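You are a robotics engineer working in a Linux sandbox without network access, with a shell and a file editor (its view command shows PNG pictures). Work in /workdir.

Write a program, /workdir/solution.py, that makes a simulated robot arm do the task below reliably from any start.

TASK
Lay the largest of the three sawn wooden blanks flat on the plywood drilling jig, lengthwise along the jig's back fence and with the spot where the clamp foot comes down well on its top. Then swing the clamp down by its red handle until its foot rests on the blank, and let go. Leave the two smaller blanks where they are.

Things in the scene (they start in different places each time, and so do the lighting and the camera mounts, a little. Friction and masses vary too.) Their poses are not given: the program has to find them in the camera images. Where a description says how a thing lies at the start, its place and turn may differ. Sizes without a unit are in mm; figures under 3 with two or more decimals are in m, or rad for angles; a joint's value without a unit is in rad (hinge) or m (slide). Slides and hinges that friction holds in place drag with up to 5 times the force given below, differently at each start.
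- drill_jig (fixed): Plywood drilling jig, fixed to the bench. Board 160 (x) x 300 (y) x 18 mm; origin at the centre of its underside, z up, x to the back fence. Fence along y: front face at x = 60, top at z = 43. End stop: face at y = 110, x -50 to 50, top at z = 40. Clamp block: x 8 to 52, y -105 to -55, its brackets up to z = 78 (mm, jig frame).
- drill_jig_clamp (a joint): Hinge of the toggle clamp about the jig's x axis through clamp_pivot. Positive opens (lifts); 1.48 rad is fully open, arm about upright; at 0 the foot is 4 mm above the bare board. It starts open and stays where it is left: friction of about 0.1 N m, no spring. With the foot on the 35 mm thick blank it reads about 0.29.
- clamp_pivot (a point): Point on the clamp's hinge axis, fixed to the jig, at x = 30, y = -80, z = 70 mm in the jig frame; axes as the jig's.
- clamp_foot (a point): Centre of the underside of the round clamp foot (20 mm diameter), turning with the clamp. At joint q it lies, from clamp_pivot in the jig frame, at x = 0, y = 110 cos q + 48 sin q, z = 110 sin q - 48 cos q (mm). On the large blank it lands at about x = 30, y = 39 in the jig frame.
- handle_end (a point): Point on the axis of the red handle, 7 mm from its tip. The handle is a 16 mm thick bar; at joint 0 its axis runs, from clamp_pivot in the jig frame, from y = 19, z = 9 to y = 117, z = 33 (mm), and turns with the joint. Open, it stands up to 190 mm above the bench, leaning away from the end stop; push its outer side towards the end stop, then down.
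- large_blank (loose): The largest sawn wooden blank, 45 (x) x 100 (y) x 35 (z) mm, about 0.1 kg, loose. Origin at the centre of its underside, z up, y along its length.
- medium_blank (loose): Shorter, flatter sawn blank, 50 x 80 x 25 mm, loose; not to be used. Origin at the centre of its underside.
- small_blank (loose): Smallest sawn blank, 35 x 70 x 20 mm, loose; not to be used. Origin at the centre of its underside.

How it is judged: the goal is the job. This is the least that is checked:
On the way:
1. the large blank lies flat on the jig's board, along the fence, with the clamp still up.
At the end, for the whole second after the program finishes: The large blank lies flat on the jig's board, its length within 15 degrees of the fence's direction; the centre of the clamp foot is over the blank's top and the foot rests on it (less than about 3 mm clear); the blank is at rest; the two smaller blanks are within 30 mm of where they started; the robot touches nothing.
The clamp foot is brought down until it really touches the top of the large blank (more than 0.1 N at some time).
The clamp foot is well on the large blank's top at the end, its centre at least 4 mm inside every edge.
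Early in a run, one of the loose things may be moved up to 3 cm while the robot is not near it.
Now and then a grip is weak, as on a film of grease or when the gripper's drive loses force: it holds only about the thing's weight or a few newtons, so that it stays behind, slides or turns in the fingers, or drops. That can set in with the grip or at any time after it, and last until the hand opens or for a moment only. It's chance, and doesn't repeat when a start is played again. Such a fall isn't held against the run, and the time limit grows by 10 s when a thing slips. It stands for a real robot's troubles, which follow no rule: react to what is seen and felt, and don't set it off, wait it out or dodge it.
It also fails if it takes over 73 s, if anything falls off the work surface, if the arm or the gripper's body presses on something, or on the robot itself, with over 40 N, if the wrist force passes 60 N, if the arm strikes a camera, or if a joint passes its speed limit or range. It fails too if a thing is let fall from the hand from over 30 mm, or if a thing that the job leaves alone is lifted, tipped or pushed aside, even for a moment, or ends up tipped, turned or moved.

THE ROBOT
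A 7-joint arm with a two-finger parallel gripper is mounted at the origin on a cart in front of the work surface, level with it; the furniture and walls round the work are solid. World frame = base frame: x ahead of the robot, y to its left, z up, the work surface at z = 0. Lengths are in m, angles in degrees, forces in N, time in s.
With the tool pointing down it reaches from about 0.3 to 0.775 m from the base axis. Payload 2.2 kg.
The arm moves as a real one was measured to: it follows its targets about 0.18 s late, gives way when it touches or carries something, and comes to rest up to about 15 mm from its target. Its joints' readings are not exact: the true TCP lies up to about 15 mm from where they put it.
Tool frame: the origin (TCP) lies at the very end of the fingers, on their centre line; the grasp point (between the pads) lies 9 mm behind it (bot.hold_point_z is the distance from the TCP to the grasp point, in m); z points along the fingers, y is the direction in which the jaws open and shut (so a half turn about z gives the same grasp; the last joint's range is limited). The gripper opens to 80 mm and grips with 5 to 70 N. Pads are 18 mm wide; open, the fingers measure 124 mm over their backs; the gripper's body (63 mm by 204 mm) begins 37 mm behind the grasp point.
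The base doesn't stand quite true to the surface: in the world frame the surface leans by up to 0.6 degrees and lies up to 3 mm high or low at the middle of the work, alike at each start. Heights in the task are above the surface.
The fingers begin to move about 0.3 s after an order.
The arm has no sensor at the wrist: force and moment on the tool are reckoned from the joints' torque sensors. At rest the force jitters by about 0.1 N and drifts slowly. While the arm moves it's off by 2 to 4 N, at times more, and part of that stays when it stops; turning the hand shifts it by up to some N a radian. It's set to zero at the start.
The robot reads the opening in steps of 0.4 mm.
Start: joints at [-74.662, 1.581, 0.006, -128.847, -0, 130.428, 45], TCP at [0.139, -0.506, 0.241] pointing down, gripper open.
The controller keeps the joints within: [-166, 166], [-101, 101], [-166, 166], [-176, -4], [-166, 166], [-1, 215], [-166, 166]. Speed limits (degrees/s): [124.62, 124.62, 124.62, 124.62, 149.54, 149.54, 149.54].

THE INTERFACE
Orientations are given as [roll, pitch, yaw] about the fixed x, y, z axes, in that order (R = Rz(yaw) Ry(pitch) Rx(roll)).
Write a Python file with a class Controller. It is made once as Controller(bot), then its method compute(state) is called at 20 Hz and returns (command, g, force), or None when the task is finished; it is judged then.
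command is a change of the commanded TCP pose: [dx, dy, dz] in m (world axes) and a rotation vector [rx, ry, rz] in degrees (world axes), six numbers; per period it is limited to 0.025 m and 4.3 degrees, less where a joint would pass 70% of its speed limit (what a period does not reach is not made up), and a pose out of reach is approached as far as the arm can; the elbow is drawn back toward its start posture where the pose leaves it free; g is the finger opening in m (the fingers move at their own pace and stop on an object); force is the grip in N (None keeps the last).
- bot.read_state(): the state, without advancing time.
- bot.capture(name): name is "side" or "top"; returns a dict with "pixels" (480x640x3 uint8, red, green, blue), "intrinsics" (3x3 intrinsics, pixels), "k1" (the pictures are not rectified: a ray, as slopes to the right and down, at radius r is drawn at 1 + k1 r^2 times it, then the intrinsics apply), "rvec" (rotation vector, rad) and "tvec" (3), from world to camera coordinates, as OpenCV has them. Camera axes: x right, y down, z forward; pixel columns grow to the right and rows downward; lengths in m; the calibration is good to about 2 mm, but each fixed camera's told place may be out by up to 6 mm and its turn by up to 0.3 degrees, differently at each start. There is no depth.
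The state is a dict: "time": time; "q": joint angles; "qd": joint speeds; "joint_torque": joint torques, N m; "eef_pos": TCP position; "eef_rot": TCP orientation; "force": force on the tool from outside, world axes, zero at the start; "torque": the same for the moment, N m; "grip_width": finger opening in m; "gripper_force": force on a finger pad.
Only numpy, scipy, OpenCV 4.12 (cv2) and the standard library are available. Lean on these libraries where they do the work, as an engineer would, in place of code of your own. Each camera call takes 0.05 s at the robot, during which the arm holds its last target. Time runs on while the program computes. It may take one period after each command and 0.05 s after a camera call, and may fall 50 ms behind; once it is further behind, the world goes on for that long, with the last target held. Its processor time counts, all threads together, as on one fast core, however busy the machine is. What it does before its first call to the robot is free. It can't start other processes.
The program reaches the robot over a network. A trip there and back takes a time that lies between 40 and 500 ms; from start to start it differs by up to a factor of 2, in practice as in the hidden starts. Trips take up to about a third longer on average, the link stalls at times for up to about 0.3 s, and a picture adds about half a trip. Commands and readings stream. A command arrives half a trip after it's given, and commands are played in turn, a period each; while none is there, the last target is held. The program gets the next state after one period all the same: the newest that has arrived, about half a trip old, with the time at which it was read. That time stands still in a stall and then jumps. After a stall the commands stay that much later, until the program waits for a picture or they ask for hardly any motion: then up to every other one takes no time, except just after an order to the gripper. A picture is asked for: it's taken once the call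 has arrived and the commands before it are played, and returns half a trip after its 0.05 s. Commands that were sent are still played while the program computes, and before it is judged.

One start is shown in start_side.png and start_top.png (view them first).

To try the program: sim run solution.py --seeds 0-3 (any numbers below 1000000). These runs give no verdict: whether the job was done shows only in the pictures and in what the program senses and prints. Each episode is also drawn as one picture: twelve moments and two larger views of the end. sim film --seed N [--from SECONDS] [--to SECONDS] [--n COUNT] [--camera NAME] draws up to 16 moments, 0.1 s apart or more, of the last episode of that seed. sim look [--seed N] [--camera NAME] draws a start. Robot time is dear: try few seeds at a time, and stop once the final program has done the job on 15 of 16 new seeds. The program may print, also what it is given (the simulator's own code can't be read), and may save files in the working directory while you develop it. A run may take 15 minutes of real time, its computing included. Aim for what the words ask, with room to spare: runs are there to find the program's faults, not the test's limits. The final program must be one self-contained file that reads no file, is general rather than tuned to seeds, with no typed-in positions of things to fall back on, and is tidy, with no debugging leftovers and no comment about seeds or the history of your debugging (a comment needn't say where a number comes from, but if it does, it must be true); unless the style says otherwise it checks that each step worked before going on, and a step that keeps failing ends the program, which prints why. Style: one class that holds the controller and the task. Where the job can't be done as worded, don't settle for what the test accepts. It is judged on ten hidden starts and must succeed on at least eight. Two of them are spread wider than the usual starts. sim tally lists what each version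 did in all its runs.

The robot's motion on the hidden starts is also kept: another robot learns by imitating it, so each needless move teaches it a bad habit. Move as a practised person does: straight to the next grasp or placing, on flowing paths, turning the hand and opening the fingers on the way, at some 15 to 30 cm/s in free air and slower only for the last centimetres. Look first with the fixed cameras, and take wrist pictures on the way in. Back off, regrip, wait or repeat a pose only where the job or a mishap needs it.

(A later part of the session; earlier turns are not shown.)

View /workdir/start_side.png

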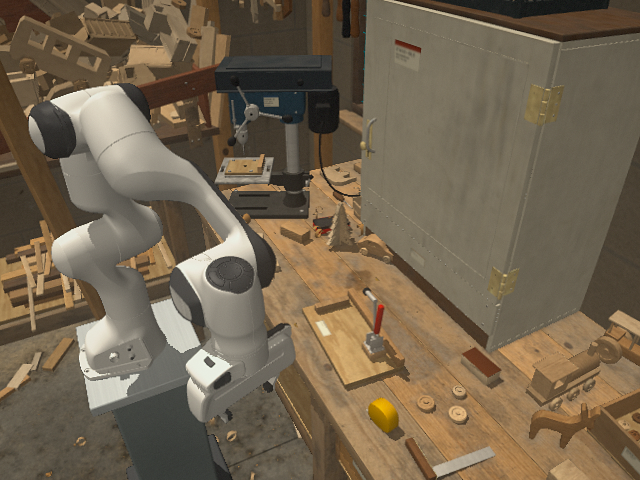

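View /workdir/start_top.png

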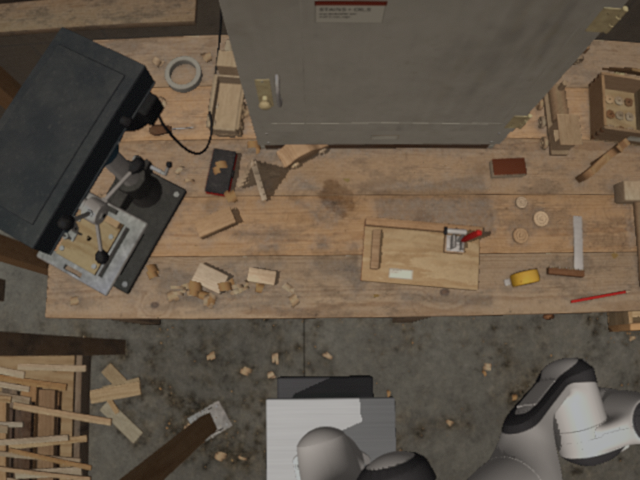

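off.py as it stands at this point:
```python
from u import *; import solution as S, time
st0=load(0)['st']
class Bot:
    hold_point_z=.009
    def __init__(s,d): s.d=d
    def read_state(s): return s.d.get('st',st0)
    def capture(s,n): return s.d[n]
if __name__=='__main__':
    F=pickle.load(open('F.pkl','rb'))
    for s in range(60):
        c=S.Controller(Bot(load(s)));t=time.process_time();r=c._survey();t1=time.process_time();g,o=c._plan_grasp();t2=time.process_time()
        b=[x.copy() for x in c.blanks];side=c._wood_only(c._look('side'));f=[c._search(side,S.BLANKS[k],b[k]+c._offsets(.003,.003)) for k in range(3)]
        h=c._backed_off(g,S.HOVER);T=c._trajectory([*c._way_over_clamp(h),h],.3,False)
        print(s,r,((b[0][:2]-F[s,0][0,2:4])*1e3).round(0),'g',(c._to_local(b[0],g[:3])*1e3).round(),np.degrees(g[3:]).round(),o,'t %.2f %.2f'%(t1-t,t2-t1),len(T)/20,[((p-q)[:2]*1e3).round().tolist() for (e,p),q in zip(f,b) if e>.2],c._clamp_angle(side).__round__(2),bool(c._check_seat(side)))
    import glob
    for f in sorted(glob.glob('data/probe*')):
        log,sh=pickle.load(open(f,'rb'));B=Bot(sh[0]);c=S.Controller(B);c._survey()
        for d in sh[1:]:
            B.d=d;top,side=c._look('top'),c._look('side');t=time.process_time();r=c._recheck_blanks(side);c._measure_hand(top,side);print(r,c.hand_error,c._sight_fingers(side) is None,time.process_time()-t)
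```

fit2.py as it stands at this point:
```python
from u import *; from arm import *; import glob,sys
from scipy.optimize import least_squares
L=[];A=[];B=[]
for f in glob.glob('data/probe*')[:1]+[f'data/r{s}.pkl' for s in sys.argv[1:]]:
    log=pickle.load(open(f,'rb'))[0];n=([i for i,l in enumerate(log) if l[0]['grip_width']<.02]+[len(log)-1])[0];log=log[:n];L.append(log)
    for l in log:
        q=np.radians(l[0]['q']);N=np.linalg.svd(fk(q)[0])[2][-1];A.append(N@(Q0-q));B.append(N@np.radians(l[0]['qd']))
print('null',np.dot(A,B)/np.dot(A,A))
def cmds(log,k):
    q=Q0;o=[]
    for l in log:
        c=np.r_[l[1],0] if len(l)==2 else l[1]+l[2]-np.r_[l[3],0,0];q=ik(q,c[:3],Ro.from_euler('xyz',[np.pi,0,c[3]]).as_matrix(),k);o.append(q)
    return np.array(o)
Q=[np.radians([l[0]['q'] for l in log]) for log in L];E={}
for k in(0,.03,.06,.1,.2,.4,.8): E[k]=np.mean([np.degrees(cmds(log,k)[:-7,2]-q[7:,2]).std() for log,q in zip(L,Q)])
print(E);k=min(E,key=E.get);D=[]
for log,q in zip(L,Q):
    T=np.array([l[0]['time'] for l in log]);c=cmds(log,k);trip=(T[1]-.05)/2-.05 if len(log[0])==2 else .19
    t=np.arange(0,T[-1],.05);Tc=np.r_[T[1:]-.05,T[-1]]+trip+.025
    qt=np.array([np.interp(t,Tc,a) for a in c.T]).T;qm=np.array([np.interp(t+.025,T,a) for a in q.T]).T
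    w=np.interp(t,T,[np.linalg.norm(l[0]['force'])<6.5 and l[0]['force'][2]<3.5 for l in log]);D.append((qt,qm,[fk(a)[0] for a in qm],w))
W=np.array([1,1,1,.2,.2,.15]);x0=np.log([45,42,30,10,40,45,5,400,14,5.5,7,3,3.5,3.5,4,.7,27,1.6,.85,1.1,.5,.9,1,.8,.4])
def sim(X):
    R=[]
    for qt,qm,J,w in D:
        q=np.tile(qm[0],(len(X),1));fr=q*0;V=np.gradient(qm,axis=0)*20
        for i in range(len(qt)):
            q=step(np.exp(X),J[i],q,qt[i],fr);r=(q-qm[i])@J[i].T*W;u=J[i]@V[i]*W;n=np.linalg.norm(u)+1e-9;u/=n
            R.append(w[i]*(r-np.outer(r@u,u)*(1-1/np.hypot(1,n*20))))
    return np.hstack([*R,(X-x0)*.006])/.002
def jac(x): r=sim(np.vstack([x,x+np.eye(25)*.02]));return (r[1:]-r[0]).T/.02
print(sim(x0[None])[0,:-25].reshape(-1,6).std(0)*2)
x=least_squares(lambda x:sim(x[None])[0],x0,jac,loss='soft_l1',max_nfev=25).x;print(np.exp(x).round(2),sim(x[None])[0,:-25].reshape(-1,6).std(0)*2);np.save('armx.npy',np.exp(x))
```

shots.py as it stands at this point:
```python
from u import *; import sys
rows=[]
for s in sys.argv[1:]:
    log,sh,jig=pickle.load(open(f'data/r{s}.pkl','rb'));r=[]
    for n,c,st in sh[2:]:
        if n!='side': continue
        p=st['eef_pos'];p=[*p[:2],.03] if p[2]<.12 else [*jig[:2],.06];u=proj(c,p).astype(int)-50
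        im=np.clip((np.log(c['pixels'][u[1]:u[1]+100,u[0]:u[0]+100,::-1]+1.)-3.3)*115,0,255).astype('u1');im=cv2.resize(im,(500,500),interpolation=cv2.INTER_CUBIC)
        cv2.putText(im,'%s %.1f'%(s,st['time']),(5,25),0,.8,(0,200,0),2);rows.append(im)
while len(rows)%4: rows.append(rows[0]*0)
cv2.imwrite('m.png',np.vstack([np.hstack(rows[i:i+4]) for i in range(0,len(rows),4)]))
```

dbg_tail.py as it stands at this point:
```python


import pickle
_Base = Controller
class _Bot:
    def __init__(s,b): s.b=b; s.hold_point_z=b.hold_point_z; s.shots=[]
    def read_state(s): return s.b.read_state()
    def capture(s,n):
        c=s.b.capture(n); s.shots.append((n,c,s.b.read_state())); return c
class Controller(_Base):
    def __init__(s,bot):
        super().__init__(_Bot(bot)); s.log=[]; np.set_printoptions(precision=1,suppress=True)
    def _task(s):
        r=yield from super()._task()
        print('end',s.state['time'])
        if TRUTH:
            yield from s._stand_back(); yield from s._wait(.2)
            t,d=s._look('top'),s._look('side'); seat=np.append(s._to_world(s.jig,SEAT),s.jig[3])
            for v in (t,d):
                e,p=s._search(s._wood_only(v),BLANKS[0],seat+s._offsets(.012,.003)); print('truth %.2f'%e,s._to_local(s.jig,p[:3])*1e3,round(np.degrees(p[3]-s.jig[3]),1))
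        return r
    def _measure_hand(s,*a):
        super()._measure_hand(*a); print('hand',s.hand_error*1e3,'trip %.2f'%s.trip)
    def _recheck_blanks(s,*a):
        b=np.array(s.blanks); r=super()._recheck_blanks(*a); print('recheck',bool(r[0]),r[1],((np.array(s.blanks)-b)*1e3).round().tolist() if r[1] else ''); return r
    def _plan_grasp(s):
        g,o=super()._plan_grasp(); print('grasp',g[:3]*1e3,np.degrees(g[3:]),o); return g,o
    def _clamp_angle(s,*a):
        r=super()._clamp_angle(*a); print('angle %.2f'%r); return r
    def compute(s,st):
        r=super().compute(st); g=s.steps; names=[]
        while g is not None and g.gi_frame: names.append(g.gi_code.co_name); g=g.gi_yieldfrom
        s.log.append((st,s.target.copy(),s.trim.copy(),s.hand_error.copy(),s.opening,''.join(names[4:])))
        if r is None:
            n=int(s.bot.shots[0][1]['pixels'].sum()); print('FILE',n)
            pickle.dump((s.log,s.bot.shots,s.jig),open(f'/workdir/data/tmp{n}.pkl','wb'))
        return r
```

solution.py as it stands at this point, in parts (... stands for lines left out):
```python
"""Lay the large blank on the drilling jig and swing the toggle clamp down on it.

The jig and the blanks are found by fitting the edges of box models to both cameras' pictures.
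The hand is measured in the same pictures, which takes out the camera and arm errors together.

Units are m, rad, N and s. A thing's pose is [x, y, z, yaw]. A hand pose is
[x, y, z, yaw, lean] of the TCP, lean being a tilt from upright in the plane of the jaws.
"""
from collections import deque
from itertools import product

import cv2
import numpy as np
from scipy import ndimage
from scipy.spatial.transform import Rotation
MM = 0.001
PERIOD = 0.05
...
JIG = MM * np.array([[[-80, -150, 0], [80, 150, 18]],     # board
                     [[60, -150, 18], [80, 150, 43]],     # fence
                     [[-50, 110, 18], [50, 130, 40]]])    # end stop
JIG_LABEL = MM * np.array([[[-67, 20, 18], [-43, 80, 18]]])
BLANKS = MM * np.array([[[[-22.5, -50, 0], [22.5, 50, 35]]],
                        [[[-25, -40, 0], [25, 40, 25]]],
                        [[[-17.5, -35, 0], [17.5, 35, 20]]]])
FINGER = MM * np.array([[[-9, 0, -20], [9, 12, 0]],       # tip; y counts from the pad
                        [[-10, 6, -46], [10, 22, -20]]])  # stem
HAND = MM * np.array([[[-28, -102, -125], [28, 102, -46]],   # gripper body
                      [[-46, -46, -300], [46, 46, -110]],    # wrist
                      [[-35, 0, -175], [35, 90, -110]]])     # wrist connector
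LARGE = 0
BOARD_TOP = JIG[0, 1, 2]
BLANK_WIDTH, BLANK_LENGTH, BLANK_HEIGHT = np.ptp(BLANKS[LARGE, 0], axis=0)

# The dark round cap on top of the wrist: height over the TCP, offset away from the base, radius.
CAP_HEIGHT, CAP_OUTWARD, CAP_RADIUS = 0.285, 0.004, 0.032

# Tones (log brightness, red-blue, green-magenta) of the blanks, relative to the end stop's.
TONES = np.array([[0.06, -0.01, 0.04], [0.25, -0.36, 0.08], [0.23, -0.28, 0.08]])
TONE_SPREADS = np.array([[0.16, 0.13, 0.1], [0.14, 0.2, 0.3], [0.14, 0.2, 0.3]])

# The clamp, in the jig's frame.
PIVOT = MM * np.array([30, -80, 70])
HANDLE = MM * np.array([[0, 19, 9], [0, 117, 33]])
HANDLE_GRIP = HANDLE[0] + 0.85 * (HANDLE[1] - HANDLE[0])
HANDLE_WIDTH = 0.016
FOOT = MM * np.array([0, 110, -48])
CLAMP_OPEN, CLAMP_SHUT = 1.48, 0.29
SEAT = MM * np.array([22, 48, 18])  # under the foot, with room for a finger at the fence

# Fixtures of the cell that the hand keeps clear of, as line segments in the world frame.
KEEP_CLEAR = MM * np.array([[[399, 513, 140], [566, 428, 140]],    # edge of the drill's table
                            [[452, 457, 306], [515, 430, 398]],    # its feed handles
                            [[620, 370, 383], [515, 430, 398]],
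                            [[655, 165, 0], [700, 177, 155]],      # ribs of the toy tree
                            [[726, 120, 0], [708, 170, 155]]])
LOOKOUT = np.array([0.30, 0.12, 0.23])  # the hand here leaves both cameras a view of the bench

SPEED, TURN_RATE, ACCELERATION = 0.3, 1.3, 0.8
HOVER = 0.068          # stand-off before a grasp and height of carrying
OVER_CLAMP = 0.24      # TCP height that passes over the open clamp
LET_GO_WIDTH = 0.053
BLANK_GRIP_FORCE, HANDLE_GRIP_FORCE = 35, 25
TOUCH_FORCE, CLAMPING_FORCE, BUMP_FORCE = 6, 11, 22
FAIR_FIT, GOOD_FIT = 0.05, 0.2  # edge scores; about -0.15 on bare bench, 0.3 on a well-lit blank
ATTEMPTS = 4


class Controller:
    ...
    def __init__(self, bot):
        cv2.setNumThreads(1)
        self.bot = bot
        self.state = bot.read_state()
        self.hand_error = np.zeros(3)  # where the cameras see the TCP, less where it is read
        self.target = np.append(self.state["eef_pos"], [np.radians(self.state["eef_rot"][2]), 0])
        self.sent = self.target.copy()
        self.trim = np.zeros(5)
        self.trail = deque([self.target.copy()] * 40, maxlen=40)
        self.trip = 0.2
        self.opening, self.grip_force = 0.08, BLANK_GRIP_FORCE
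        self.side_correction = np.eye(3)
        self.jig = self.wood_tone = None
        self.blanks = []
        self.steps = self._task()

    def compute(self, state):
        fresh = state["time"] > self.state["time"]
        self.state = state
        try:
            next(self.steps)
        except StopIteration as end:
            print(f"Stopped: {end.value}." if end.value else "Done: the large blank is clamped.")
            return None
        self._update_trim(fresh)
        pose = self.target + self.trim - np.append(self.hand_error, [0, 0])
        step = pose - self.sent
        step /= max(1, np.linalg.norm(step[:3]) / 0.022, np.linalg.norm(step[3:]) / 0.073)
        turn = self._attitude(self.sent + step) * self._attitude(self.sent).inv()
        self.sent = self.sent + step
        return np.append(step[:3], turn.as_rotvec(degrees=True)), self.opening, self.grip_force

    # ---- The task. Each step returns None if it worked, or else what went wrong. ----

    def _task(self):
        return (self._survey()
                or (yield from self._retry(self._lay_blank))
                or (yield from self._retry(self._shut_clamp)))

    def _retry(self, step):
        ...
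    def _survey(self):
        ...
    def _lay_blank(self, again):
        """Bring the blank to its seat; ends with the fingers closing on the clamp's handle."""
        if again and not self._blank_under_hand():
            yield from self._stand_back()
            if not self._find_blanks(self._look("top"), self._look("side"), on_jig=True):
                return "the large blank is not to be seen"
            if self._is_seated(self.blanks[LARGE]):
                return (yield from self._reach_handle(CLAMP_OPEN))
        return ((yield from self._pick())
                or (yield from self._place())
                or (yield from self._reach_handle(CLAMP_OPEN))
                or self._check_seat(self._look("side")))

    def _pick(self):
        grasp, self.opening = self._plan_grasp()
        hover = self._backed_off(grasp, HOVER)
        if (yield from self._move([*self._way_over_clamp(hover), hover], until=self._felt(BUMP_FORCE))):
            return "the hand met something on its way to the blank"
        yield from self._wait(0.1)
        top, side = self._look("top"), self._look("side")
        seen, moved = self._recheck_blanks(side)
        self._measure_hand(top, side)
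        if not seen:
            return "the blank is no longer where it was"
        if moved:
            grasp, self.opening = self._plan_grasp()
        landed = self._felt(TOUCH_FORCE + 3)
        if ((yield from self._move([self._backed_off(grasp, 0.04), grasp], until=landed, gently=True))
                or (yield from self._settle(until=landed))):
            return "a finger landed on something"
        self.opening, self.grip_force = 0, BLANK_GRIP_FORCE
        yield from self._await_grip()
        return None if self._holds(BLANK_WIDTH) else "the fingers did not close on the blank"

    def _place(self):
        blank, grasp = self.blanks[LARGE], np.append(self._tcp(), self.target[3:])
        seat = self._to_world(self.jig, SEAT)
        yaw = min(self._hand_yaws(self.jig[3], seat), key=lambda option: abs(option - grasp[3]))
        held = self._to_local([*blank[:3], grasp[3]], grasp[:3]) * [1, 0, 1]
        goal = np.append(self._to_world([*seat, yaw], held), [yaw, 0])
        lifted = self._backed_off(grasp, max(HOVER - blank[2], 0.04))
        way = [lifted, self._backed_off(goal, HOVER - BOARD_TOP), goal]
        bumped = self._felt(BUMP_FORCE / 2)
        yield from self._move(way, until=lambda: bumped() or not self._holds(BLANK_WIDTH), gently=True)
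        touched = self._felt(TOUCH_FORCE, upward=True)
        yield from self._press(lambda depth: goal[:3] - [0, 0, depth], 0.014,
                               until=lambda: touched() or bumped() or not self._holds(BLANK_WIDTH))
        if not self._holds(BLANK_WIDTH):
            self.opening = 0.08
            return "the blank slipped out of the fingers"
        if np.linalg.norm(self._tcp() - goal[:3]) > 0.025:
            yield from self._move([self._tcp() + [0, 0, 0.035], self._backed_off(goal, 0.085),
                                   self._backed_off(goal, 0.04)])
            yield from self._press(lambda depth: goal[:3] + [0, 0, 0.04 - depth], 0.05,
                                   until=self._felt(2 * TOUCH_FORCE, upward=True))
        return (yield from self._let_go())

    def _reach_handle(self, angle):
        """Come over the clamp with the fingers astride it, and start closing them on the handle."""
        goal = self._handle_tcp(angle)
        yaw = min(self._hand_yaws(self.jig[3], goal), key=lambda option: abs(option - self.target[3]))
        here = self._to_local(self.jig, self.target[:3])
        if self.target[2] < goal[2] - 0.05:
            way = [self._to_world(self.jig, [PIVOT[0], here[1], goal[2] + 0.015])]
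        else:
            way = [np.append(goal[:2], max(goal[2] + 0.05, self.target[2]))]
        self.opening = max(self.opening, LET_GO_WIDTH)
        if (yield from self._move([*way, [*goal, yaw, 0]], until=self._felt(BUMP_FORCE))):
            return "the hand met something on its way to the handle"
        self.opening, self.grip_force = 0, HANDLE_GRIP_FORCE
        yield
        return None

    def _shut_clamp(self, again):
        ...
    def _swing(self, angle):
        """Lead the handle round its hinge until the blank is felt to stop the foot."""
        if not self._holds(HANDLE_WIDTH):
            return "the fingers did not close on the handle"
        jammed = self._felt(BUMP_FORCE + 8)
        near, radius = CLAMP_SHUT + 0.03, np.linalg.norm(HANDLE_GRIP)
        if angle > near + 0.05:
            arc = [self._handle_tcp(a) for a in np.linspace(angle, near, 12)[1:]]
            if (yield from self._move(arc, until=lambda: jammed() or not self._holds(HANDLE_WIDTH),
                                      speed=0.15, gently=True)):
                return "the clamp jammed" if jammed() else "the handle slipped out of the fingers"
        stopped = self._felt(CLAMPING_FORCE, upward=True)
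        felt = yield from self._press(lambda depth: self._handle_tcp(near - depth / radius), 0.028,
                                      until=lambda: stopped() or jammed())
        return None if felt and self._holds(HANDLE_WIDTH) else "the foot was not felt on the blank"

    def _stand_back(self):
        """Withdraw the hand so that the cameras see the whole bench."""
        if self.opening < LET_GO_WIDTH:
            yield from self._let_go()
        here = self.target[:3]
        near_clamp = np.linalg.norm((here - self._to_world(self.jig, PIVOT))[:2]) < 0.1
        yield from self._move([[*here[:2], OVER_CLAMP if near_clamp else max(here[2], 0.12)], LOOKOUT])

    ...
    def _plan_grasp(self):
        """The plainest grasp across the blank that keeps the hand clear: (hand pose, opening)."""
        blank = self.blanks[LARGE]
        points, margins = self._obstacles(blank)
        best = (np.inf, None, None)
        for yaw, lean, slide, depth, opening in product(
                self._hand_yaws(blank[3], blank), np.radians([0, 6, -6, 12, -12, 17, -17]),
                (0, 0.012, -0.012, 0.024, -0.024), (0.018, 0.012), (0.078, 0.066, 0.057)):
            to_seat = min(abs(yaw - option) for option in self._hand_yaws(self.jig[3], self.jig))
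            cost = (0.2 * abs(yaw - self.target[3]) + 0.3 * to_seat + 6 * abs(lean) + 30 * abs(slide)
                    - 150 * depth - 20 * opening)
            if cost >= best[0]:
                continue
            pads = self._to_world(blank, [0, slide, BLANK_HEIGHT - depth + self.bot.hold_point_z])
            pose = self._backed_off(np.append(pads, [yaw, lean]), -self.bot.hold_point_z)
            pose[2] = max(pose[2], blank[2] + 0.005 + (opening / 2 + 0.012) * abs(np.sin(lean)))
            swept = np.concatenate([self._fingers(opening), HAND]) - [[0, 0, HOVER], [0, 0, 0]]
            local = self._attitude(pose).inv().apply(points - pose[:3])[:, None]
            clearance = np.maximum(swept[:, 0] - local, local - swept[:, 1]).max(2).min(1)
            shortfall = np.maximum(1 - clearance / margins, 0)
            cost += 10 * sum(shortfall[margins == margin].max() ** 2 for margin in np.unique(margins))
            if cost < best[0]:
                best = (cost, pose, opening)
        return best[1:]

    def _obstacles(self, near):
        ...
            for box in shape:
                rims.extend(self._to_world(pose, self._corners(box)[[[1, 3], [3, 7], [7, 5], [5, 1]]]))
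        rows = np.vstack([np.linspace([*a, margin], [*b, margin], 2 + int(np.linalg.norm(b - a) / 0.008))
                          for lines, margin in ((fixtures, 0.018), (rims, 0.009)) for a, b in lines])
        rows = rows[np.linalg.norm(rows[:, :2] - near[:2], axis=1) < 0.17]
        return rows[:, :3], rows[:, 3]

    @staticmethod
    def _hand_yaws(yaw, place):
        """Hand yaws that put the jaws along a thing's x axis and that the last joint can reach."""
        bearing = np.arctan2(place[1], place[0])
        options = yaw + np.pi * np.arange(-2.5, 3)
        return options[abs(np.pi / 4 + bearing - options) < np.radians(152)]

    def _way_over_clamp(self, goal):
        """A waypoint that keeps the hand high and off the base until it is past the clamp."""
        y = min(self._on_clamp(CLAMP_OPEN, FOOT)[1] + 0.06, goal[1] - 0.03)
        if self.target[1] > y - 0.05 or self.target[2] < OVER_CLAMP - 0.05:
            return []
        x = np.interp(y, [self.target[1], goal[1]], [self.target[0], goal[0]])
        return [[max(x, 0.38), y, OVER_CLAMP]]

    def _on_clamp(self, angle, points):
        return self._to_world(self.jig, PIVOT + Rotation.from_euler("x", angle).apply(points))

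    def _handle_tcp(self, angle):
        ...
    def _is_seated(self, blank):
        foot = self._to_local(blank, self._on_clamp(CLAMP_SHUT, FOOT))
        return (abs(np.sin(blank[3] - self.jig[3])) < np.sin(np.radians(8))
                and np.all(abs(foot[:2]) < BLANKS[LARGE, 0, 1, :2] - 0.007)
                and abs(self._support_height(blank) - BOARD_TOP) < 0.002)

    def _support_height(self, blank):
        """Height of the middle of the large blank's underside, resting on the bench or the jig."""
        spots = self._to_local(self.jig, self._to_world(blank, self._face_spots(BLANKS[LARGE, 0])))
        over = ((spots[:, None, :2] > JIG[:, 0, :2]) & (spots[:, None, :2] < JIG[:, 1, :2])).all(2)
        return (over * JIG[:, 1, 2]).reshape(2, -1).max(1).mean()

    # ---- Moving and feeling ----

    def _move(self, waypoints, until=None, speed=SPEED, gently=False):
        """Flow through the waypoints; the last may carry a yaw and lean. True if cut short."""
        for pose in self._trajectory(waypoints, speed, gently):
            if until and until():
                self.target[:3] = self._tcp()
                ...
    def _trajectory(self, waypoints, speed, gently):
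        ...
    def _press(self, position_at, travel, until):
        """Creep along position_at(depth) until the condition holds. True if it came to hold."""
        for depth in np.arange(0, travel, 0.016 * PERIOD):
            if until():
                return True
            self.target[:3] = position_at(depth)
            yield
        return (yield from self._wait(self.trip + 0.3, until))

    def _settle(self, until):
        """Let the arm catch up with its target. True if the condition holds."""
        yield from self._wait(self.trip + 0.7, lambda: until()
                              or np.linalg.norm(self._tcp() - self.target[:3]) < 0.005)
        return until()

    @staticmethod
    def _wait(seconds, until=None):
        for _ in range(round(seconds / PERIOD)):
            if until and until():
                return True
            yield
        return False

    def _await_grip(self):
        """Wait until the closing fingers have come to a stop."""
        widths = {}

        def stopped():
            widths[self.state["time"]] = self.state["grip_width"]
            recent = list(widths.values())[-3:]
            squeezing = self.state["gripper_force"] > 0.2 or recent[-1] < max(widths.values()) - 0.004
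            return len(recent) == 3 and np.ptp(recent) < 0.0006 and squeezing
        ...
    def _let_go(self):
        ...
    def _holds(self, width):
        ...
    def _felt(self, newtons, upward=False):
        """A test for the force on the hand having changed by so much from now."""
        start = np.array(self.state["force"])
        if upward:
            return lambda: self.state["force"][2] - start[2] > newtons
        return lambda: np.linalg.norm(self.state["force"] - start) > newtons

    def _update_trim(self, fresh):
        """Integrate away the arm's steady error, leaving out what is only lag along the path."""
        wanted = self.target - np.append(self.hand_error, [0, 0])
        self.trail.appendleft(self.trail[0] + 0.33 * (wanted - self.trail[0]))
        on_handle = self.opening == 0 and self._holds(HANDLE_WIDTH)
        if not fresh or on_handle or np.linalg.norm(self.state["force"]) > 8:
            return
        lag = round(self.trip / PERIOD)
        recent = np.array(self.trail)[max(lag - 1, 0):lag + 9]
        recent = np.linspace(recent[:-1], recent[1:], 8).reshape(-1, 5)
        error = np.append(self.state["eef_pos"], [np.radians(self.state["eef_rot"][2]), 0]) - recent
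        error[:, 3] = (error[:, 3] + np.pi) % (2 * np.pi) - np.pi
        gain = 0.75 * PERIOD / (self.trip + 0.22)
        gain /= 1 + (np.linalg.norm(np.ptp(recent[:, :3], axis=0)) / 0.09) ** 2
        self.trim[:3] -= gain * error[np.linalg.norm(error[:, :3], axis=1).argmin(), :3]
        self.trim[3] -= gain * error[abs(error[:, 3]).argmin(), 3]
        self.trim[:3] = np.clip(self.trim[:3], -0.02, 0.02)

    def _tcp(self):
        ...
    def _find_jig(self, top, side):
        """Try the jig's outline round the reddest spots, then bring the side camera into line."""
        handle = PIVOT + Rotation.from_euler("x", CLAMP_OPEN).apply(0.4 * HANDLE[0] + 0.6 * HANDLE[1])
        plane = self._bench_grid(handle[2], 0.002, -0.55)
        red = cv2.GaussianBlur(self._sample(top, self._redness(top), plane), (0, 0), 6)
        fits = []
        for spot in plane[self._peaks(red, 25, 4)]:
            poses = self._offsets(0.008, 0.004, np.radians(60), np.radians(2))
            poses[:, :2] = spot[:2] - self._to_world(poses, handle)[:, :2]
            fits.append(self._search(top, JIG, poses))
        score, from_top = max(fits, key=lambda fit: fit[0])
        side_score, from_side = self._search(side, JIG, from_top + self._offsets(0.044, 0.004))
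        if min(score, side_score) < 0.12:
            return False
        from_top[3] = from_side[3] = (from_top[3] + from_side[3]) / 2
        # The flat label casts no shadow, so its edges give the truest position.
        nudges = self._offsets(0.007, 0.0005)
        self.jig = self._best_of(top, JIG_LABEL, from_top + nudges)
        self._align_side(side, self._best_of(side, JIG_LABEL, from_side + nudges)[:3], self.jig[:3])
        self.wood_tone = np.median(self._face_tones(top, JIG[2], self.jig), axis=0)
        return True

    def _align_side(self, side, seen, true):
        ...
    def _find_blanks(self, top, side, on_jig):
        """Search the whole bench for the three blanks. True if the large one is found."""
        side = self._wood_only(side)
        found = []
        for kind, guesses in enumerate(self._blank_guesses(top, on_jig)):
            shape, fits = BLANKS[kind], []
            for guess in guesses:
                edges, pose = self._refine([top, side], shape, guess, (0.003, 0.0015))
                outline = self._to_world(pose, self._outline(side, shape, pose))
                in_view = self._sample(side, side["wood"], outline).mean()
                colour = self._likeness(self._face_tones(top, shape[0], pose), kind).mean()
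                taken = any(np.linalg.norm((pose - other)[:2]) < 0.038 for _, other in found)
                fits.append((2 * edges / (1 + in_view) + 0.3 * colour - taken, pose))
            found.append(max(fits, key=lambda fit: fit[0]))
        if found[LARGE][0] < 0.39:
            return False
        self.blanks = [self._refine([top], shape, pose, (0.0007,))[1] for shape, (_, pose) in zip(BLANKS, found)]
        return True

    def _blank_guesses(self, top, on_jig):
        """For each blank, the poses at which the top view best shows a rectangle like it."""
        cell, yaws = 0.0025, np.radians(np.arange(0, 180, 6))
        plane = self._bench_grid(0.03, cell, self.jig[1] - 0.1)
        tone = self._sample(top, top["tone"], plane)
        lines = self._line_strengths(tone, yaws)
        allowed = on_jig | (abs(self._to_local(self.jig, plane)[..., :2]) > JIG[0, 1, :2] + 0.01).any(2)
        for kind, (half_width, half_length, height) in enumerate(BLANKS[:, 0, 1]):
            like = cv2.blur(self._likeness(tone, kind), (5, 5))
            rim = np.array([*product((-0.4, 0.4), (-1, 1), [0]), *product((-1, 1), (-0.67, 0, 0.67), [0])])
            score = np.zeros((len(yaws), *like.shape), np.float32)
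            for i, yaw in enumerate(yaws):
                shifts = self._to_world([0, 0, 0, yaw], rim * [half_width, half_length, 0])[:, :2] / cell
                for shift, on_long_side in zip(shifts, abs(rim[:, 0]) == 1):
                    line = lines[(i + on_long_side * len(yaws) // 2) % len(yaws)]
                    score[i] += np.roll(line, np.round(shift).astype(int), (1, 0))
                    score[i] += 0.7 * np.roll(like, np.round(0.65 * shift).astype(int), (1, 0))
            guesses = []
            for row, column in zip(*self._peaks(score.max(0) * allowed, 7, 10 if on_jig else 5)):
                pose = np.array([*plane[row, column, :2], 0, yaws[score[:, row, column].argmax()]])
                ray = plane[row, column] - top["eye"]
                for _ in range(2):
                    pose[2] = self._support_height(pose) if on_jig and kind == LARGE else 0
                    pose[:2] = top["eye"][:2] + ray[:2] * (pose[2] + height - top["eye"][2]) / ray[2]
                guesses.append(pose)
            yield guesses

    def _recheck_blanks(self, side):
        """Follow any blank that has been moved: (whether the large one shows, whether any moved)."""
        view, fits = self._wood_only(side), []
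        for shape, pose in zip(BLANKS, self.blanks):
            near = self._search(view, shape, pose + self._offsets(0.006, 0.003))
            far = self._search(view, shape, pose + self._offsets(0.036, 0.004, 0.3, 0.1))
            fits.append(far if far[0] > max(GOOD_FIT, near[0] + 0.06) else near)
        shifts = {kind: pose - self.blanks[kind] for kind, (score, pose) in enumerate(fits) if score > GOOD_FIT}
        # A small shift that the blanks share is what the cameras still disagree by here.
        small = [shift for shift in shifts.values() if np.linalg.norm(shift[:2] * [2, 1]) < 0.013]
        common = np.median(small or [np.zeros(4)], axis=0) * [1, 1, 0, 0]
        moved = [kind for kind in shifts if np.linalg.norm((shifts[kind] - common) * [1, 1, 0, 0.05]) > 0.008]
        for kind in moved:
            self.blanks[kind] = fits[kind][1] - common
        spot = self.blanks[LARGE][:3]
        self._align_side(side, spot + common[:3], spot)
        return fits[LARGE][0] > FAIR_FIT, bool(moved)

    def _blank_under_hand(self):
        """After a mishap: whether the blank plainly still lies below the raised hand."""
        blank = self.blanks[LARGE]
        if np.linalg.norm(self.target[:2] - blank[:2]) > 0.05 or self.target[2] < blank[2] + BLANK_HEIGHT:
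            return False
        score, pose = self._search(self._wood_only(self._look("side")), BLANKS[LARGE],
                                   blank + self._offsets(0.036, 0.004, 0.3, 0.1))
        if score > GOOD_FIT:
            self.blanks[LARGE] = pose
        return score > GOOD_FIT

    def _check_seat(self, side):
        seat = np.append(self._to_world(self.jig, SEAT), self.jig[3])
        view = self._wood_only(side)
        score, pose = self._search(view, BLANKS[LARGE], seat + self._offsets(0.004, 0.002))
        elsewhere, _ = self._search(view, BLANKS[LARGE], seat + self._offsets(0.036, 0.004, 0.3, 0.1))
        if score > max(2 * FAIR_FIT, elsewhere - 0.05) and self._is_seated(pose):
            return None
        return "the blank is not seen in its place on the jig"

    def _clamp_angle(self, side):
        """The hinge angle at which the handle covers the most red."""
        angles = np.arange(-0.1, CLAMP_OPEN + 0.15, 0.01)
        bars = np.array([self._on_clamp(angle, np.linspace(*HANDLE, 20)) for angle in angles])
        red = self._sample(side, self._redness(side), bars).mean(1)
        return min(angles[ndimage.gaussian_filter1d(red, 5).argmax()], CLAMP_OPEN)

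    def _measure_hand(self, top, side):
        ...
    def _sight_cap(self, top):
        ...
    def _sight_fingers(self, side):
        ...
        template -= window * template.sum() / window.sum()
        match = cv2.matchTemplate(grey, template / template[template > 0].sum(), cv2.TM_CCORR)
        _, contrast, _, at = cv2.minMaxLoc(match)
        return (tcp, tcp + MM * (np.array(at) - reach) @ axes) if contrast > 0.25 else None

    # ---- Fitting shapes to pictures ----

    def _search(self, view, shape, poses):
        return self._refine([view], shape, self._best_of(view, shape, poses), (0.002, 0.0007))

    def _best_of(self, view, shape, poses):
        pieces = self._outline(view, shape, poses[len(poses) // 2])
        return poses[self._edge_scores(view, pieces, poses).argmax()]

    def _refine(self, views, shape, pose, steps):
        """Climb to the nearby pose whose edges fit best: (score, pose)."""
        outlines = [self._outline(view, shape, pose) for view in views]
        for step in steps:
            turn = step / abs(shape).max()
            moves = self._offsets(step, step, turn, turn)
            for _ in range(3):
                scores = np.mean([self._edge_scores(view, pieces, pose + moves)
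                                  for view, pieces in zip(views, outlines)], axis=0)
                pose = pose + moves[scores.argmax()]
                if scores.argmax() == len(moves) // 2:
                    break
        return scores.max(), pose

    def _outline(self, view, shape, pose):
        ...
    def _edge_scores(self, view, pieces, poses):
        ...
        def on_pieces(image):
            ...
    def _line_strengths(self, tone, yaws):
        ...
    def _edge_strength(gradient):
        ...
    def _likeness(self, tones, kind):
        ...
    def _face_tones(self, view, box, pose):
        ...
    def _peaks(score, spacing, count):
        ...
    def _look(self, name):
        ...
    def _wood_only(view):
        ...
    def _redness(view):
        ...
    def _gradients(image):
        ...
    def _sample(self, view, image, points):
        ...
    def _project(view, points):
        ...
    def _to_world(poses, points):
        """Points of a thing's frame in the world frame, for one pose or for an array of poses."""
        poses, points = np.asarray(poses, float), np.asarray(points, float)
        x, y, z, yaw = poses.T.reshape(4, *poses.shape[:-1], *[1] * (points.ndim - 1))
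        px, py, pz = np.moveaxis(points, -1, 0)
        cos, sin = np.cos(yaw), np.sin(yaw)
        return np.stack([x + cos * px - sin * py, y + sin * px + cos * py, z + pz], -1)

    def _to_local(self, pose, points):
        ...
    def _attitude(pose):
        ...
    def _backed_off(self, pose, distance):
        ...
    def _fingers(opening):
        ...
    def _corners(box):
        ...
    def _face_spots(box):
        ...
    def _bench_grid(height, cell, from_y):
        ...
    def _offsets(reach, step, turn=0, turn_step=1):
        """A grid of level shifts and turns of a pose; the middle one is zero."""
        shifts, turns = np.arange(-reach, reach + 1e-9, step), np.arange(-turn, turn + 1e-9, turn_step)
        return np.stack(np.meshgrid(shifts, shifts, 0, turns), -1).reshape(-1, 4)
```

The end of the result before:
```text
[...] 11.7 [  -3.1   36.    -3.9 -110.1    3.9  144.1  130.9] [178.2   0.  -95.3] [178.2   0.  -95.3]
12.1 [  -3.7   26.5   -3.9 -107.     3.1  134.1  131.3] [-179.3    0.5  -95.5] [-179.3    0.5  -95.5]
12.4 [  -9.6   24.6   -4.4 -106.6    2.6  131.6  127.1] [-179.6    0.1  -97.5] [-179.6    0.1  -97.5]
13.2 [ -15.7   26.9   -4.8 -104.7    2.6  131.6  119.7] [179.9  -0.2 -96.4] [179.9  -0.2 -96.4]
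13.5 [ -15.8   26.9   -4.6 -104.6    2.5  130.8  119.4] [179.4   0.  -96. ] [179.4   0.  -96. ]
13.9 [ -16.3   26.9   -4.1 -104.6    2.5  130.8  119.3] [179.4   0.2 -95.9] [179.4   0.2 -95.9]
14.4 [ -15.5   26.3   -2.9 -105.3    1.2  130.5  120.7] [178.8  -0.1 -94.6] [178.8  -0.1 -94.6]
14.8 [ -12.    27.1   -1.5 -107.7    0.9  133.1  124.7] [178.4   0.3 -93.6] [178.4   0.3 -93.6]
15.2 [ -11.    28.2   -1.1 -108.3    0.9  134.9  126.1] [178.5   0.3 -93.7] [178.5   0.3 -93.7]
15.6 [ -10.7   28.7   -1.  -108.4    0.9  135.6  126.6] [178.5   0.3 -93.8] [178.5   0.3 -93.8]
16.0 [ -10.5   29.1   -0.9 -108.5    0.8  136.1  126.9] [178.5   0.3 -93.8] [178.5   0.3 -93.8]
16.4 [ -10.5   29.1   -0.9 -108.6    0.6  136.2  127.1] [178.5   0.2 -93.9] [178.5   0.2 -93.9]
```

```bash
cd /workdir; sed -i 's/@(Q0-q)$/@((Q0-q)*np.eye(7)[2])/' arm.py; sed -i 's/(0,.03,.06,.1,.2,.4,.8)/(.5,.8,1,1.25,1.5,2,2.5)/' fit2.py; OMP_NUM_THREADS=1 python3 fit2.py 2 3
```

```text
null -0.05675896790637922
{0.5: np.float64(3.4227168166453534), 0.8: np.float64(1.813602245998257), 1: np.float64(1.7516911187097388), 1.25: np.float64(2.348452506990612), 1.5: np.float64(3.0928841025892555), 2: np.float64(4.377708069219201), 2.5: np.float64(5.334009225653538)}
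[3.0582 3.0697 2.5446 0.8058 0.7147 0.9773]
[ 46.7   25.53  25.07  12.88  47.86  31.44   3.42 169.26   5.44  10.04   5.97   4.57   4.39   6.5    5.42   0.59  18.46   0.99   0.49   0.55   0.2    0.62
   1.07   0.44   0.2 ] [1.9747 2.1997 2.4026 0.6627 0.7285 0.5884]
```

```bash
cd /workdir; cat > ed.py <<'E'
class Ed:
    def __init__(e): e.s=open('solution.py').read()
    def rep(e,a,b): assert a in e.s,a; e.s=e.s.replace(a,b)
    def cut(e,a,b,new): i=e.s.index(a);j=e.s.index(b,i); e.s=e.s[:i]+new+e.s[j:]
    def save(e): open('solution.py','w').write(e.s)
E
python3 - <<'E'
from ed import Ed
e=Ed()
e.rep('''A thing's pose is [x, y, z, yaw]. A hand pose is
[x, y, z, yaw, lean] of the TCP, lean being a tilt from upright in the plane of the jaws.''','''A thing's pose is [x, y, z, yaw, slope along x, slope along y]. A hand
pose is [x, y, z, yaw, lean] of the TCP, lean being a tilt from upright in the plane of the jaws.''')
e.rep("[9, 12, 0]],","[9, 14, 0]],")
e.rep("0.285, 0.004, 0.032","0.285, 0.002, 0.032")
e.rep("[22, 48, 18]","[20, 40, 18]")
e.rep("LET_GO_WIDTH = 0.053","LET_GO_WIDTH = 0.052")
e.rep("(0.018, 0.012)","(0.017, 0.012)")
e.rep("6, 11, 22","6, 9, 22")
e.rep('''SPEED, TURN_RATE''','''# The arm: its links (length, offset, twist), and a model of its drives fitted to recorded motion.
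LINKS = [(0, 0.333, 0), (0, 0, -90), (0, 0.316, 90), (0.0825, 0, 90),
         (-0.0825, 0.384, -90), (0, 0, 90), (0.088, 0.2194, 90)]
JOINT_STIFFNESS, TOOL_STIFFNESS = np.diag([47, 26, 25, 13, 48, 31, 3.4]), np.diag([170] * 3 + [5.4] * 3)
JOINT_DAMPING, TOOL_DAMPING = np.diag([10, 6, 4.6, 4.4, 6.5, 5.4, 0.6]), np.diag([18] * 3 + [1] * 3)
JOINT_FRICTION = np.array([0.49, 0.55, 0.2, 0.62, 1.07, 0.44, 0.2])
ELBOW_RETURN_RATE, ARM_LAG = 0.9, 0.16

SPEED, TURN_RATE''')
e.cut("        self.sent = self.target.copy()","        self.trail =",'''        self.reference = self.target.copy()  # the target as the arm reads it, rate-limited
        self.sent = self.target[:3].copy(), self._attitude(self.target)
        self.joints = np.radians(self.state["q"])
        self.drag = np.zeros(7)  # which way each joint last turned, from -1 to 1
        self.lead, self.trim = np.zeros(6), np.zeros(3)
''')
e.rep("deque([self.target.copy()]","deque([self.target[:3].copy()]")
e.rep("        self.blanks = []\n","        self.blanks = []\n        self.left_behind = self.felt_seated = False\n")
e.cut("        self._update_trim(fresh)","    # ---- The task",'''        return self._command(fresh), self.opening, self.grip_force

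''')
e.rep("if again and not self._blank_under_hand():","if again and not self.left_behind:")
e.rep('''    def _pick(self):
''','''    def _pick(self):
        self.left_behind = False
''')
e.cut("    def _place(self):","    def _reach_handle",'''    def _place(self):
        blank, grasp = self.blanks[LARGE], np.append(self._tcp(), self.target[3:])
        seat = self._to_world(self.jig, SEAT)
        yaw = self._nearest_yaw(seat)
        # An off-centre grip is made up for only towards the end stop, to keep the wrist off the clamp.
        held = self._to_local([*blank[:3], grasp[3]], grasp[:3])
        along = max(held[0] * np.sin(yaw - self.jig[3]), min(held[0] * np.sin(yaw - self.jig[3]) + 0.012, 0))
        goal = np.append(self._to_world(self.jig, SEAT + [0, along, held[2]]), [yaw, 0])
        way = [self._backed_off(grasp, max(HOVER - blank[2], 0.04)), self._backed_off(goal, HOVER - BOARD_TOP), goal]

        def slipped():
            return not self._holds(BLANK_WIDTH)

        bumped = self._felt(2 * TOUCH_FORCE)
        stopped = yield from self._move(way, until=lambda: bumped() or slipped(), gently=True)
        if stopped and not slipped() and np.linalg.norm(self._tcp()[:2] - goal[:2]) > 0.012:
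            way = [self._tcp() + [0, 0, 0.035], self._backed_off(goal, 0.085), goal]
            yield from self._move(way[:1], until=slipped)
            stopped = yield from self._move(way[1:], until=lambda: bumped() or slipped(), gently=True)
        if not stopped:
            touched = self._felt(TOUCH_FORCE - 2, upward=True)
            stopped = yield from self._press(lambda depth: goal[:3] - [0, 0, depth], 0.018,
                                             until=lambda: touched() or bumped() or slipped())
        if slipped():
            self.opening = 0.08
            self.left_behind = np.linalg.norm(self._tcp() - grasp[:3]) < 0.06
            return "the blank slipped out of the fingers"
        self.felt_seated = stopped and np.all(abs(self._tcp() - goal[:3]) < 0.006)
        # Open away from the fence, beside which a finger has little room.
        self.target[:3] -= self._to_world([0, 0, 0, self.jig[3]], [0.001, 0, 0])
        return (yield from self._let_go())

''')
e.rep("        yaw = min(self._hand_yaws(self.jig[3], goal), key=lambda option: abs(option - self.target[3]))\n","")
e.rep("[*way, [*goal, yaw, 0]], until=self._felt(BUMP_FORCE))","[*way, [*goal, self._nearest_yaw(goal), 0]], until=self._felt(BUMP_FORCE))")
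e.rep('''    def _way_over_clamp''','''    def _nearest_yaw(self, place):
        """The hand yaw nearest the present one that puts the jaws across the jig."""
        return min(self._hand_yaws(self.jig[3], place), key=lambda yaw: abs(yaw - self.target[3]))

    def _way_over_clamp''')
e.cut("        jammed = self._felt(BUMP","    def _stand_back",'''        # The handle has drawn the hand into the clamp's plane, which shows where that really is.
        aside = PIVOT[0] - self._to_local(self.jig, self._tcp())[0]
        self.hand_error = self.hand_error + self._to_world([0, 0, 0, self.jig[3]], [aside, 0, 0])
        jammed, loaded = self._felt(BUMP_FORCE + 8), self._felt(CLAMPING_FORCE / 2, upward=True)
        readings = {}

        def lost():
            return jammed() or not self._holds(HANDLE_WIDTH)

        def on_blank():
            readings[self.state["time"]] = self._tcp()[2], self.state["force"][2]
            recent = np.array(list(readings.values())[-7:])
            sunk, firmer = recent[0, 0] - recent[-1, 0], recent[-1, 1] - recent[0, 1]
            return len(recent) == 7 and sunk < 0.0005 and firmer > 2.5 and loaded()

        # The arm gives under the hinge's friction, so its target runs on past the shut angle.
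        past, radius = min(angle, CLAMP_SHUT) - 0.06, np.linalg.norm(HANDLE_GRIP)
        arc = [self._handle_tcp(a) for a in np.linspace(angle, past, 12)[1:]]
        felt = ((yield from self._move(arc, until=lost, speed=0.15))
                or (yield from self._press(lambda depth: self._handle_tcp(past - depth / radius), 0.028,
                                           until=lambda: on_blank() or lost())))
        if not self._holds(HANDLE_WIDTH):
            return "the handle slipped out of the fingers"
        if not felt or abs(self._tcp()[2] - self._handle_tcp(CLAMP_SHUT)[2]) > 0.012:
            return "the foot was not felt on the blank"
        return None

''')
e.rep('''        yield from self._move([[*here[:2], OVER_CLAMP if near_clamp else max(here[2], 0.12)], LOOKOUT])''','''        above = self._backed_off(self.target, max((OVER_CLAMP if near_clamp else 0.1) - here[2], 0))
        yield from self._move([above, [*LOOKOUT, np.clip(self.target[3], -1.2, 2.8), 0]])''')
e.cut("                and abs(self._support_height","    # ---- Moving",'''                and np.allclose(self._resting(blank[None])[0, [2, 4, 5]], [BOARD_TOP, 0, 0])
                and not blank[4:].any())

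    def _resting(self, poses):
        """The large blank's poses with the height and slopes it has on the bench and the jig."""
        level = poses * [1, 1, 0, 1, 0, 0]
        axes = np.linspace(*0.96 * BLANKS[LARGE, 0, :, :2], 10).T
        spots = self._to_local(self.jig, self._to_world(level, np.stack(np.meshgrid(*axes, 0), -1)))[..., :2]
        ground = (((spots > JIG[:, 0, :2]) & (spots < JIG[:, 1, :2])).all(-1) * JIG[:, 1, 2]).max(-1)
        options = np.array([level, level])
        for k, along in enumerate(axes):
            # Seen from the side, it lies on the highest chord between two spots astride its middle.
            profile = ground.max(1 + k)
            slopes = (profile[:, None, 5:] - profile[:, :5, None]) / (along[5:] - along[:5, None])
            heights = (profile[:, None, 5:] - slopes * along[5:]).reshape(len(poses), -1)
            options[k, :, 2] = heights.max(1)
            options[k, :, 4 + k] = slopes.reshape(len(poses), -1)[np.arange(len(poses)), heights.argmax(1)]
        return options[options[:, :, 2].argmin(0), np.arange(len(poses))]

''')
e.rep("0.016 * PERIOD","0.025 * PERIOD")
e.cut("    def _update_trim","    def _tcp(",'''    def _command(self, fresh):
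        """The change of commanded pose that makes the arm follow the target."""
        step = self.target - np.append(self.hand_error, [0, 0]) - self.reference
        step /= max(1, np.linalg.norm(step[:3]) / 0.017, np.linalg.norm(step[3:]) / 0.067)
        turn = self._attitude(self.reference + step) * self._attitude(self.reference).inv()
        self.reference = self.reference + step
        self._update_lead(np.append(step[:3], turn.as_rotvec()) / PERIOD)
        self._update_trim(fresh)
        position, attitude = self.sent
        shift = self.reference[:3] + self.lead[:3] + self.trim - position
        turn = (Rotation.from_rotvec(self.lead[3:]) * self._attitude(self.reference) * attitude.inv()).as_rotvec()
        shift /= max(1, np.linalg.norm(shift) / 0.022)
        turn /= max(1, np.linalg.norm(turn) / 0.074)
        self.sent = position + shift, Rotation.from_rotvec(turn) * attitude
        return np.append(shift, np.degrees(turn))

    def _update_lead(self, twist):
        """How far the command must run ahead to overcome the joints' friction and uneven lag."""
        jacobian = self._jacobian(self.joints)
        pull = -ELBOW_RETURN_RATE * self.joints * np.eye(7)[2]
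        rates = pull + np.linalg.pinv(jacobian) @ (twist - jacobian @ pull)
        self.joints += PERIOD * rates
        if np.linalg.norm(self.reference[:3] - self.state["eef_pos"]) < 0.01:
            self.joints += 0.2 * (np.radians(self.state["q"]) - self.joints)
        self.drag = np.clip(self.drag + PERIOD * rates / 0.002, -1, 1)
        torque = JOINT_FRICTION * self.drag + JOINT_DAMPING @ rates + jacobian.T @ TOOL_DAMPING @ twist
        stiffness = JOINT_STIFFNESS + jacobian.T @ TOOL_STIFFNESS @ jacobian
        self.lead += 0.6 * (jacobian @ np.linalg.solve(stiffness, torque) - ARM_LAG * twist - self.lead)

    def _update_trim(self, fresh):
        """In slow, free motion, integrate away whatever error is not just lag along the path."""
        self.trail.appendleft(self.trail[0] + PERIOD / ARM_LAG * (self.reference[:3] - self.trail[0]))
        on_handle = self.opening == 0 and self._holds(HANDLE_WIDTH)
        if not fresh or on_handle or np.linalg.norm(self.state["force"]) > 8:
            return
        lag = round(self.trip / PERIOD)
        recent = np.array(self.trail)[lag:lag + 9]
        errors = self.state["eef_pos"] - np.linspace(recent[:-1], recent[1:], 8).reshape(-1, 3)
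        error = np.clip(errors[np.linalg.norm(errors, axis=1).argmin()], -0.005, 0.005)
        gain = 0.6 * PERIOD / (self.trip + 0.22) / (1 + (np.linalg.norm(np.ptp(recent, axis=0)) / 0.06) ** 4)
        self.trim = np.clip(self.trim - gain * error, -0.03, 0.03)

''')
e.rep("self._search(top, JIG","self._search([top], JIG");e.rep("self._search(side, JIG","self._search([side], JIG")
e.rep("_best_of(top,","_best_of([top],");e.rep("_best_of(side,","_best_of([side],")
e.cut("    def _search(","    def _refine",'''    def _search(self, views, shape, poses):
        return self._refine(views, shape, self._best_of(views, shape, poses), (0.002, 0.0007))

    def _best_of(self, views, shape, poses):
        middle = poses[len(poses) // 2]
        return poses[sum(self._edge_scores(view, self._outline(view, shape, middle), poses)
                         for view in views).argmax()]

''')
e.rep('''                edges, pose = self._refine([top, side], shape, guess, (0.003, 0.0015))
''','''                poses = guess + self._offsets(0.024 if kind == LARGE else 0.004, 0.004, 0.07, 0.07)
                edges, pose = self._search([top, side], shape, self._resting(poses) if on_jig and kind == LARGE else poses)
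''')
e.rep("[self._refine([top], shape, pose, (0.0007,))[1] for shape, (_, pose) in zip(BLANKS, found)]","[pose for _, pose in found]")
e.cut("            guesses = []\n","    def _recheck",'''            peaks = self._peaks(score.max(0) * allowed, 11, 8 if on_jig else 5)
            yield [np.array([*plane[at][:2], 0, yaws[score[:, at[0], at[1]].argmax()], 0, 0]) for at in zip(*peaks)]

''')
e.cut("    def _recheck","    def _clamp_angle",'''    def _recheck_blanks(self, side):
        """Follow any blank that has been moved: (whether the large one is sure, whether any moved)."""
        views, shifts, doubts = [self._wood_only(side)], {}, []
        for kind, (shape, pose) in enumerate(zip(BLANKS, self.blanks)):
            near, stayed = self._search(views, shape, pose + self._offsets(0.003, 0.003))
            far, gone = self._search(views, shape, pose + self._offsets(0.032, 0.004, 0.3, 0.1))
            if far > max(GOOD_FIT, near + 0.08):
                shifts[kind] = gone - pose
            elif near > GOOD_FIT:
                shifts[kind] = stayed - pose
            doubts.append(kind not in shifts and far > near + 0.14)
        # A small shift that the blanks share is what the cameras still disagree by here.
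        small = [shift for shift in shifts.values() if np.linalg.norm(shift[:2] * [2, 1]) < 0.012]
        common = np.median(small or [np.zeros(6)], axis=0) * [1, 1, 0, 0, 0, 0]
        moved = [kind for kind in shifts if np.linalg.norm((shifts[kind] - common)[:4] * [1, 1, 0, 0.05]) > 0.008]
        for kind in moved:
            self.blanks[kind] += shifts[kind] - common
        spot = self.blanks[LARGE][:3]
        self._align_side(side, spot + common[:3], spot)
        return not doubts[LARGE], bool(moved)

    def _check_seat(self, side):
        """The picture decides where it is clear; in the arm's shadow, what the hand felt does."""
        seat = np.append(self._to_world(self.jig, SEAT), self.jig[3:])
        views = [self._wood_only(side)]
        near, _ = self._search(views, BLANKS[LARGE], seat + self._offsets(0.004, 0.002))
        far, pose = self._search(views, BLANKS[LARGE], self._resting(seat + self._offsets(0.032, 0.004, 0.15, 0.15)))
        clear = far > GOOD_FIT and (not self.felt_seated or far > near + 0.08)
        seated = self._is_seated(pose) if clear else self.felt_seated
        return None if seated else "the blank is not seen in its place on the jig"

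''')
e.rep('''x, y, z, yaw = poses.T.reshape(4, *poses.shape[:-1], *[1] * (points.ndim - 1))
        px, py, pz = np.moveaxis(points, -1, 0)
''','''x, y, z, yaw, *slopes = poses.T.reshape(-1, *poses.shape[:-1], *[1] * (points.ndim - 1))
        px, py, pz = np.moveaxis(points, -1, 0)
        if np.any(slopes):
            px, py, pz = px - slopes[0] * pz, py - slopes[1] * pz, pz + slopes[0] * px + slopes[1] * py
''')
e.rep("np.meshgrid(shifts, shifts, 0, turns), -1).reshape(-1, 4)","np.meshgrid(shifts, shifts, 0, turns, 0, 0), -1).reshape(-1, 6)")
e.rep('''    @staticmethod
    def _attitude''','''    @staticmethod
    def _jacobian(joints):
        frame, origins, axes = np.eye(3), [np.zeros(3)], []
        for (length, offset, twist), angle in zip(LINKS, joints):
            reach = length * frame[:, 0]
            frame = frame @ Rotation.from_euler("XZ", [np.radians(twist), angle]).as_matrix()
            origins.append(origins[-1] + reach + offset * frame[:, 2])
            axes.append(frame[:, 2])
        return np.hstack([np.cross(axes, origins[-1] - origins[1:]), axes]).T

    @staticmethod
    def _attitude''')
e.save()
E
sed -i 's/s.jig\[3\])$/s.jig[3:])/; s/s._search(s._wood_only(v)/s._search([s._wood_only(v)]/' dbg_tail.py
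cat > rp.py <<'E'
from off import *
def start(s):
    log,sh,jig=pickle.load(open(f'data/r{s}.pkl','rb'));B=Bot({'top':sh[0][1],'side':sh[1][1]});c=S.Controller(B);c._survey()
    def look(i): B.d={sh[i][0]:sh[i][1],'st':sh[i][2]};return c._look(sh[i][0])
    return c,sh,look
if __name__=='__main__':
  for s in(2,3):
    c,sh,look=start(s);print(c.blanks[0])
    for i,(n,_,st) in enumerate(sh):
        if n=='top' and i and st['eef_pos'][2]>.2:
            t=time.process_time();r=c._find_blanks(look(i),look(i+1),True);print(s,st['time'],r,c.blanks[0],c._to_local(c.jig,c.blanks[0][:3]),c._is_seated(c.blanks[0]),time.process_time()-t)
        if n=='side' and .15<st['eef_pos'][2]<.17:t=time.process_time();print(c._check_seat(look(i)),time.process_time()-t)
  F=pickle.load(open('F.pkl','rb'));o=[]
  for s in range(60):
    c=S.Controller(Bot(load(s)));r=c._survey();o.append(r or round(float(np.linalg.norm(c.blanks[0][:2]-F[s,0][0,2:4])*1e3)))
  print(o)
E
OMP_NUM_THREADS=1 python3 rp.py; cp data/r2.pkl data/r1002.pkl; cp data/r3.pkl data/r1003.pkl
```

```text
[0.5512 0.3085 0.     0.6683 0.     0.    ]
None 0.026171920000000015
2 20.9583 True [ 0.6128 -0.0662  0.018   3.0422  0.      0.    ] [0.0215 0.0592 0.018 ] True 0.26282692099999994
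[0.5493 0.1767 0.     2.1084 0.     0.    ]
3 6.7917 True [0.5707 0.1692 0.     2.0944 0.     0.    ] [0.1454 0.3327 0.    ] False 0.2692256129999999
the blank is not seen in its place on the jig 0.024371780000000065
3 20.0417 True [ 0.5083 -0.128   0.018   0.1447  0.      0.    ] [0.0232 0.0547 0.018 ] True 0.26898895300000003
3 31.1583 True [ 0.5057 -0.1226  0.029   0.1987  0.      0.2292] [0.0218 0.0605 0.029 ] False 0.2790966469999998
[0, 1, 1, 0, 0, 1, 0, 3, 1, 0, 0, 0, 0, 1, 1, 1, 0, 1, 0, 1, 0, 1, 1, 1, 1, 0, 0, 1, 1, 0, 0, 1, 1, 0, 1, 1, 1, 0, 0, 1, 1, 1, 1, 1, 1, 1, 1, 0, 1, 7, 0, 1, 1, 1, 1, 1, 1, 0, 1, 1]
```

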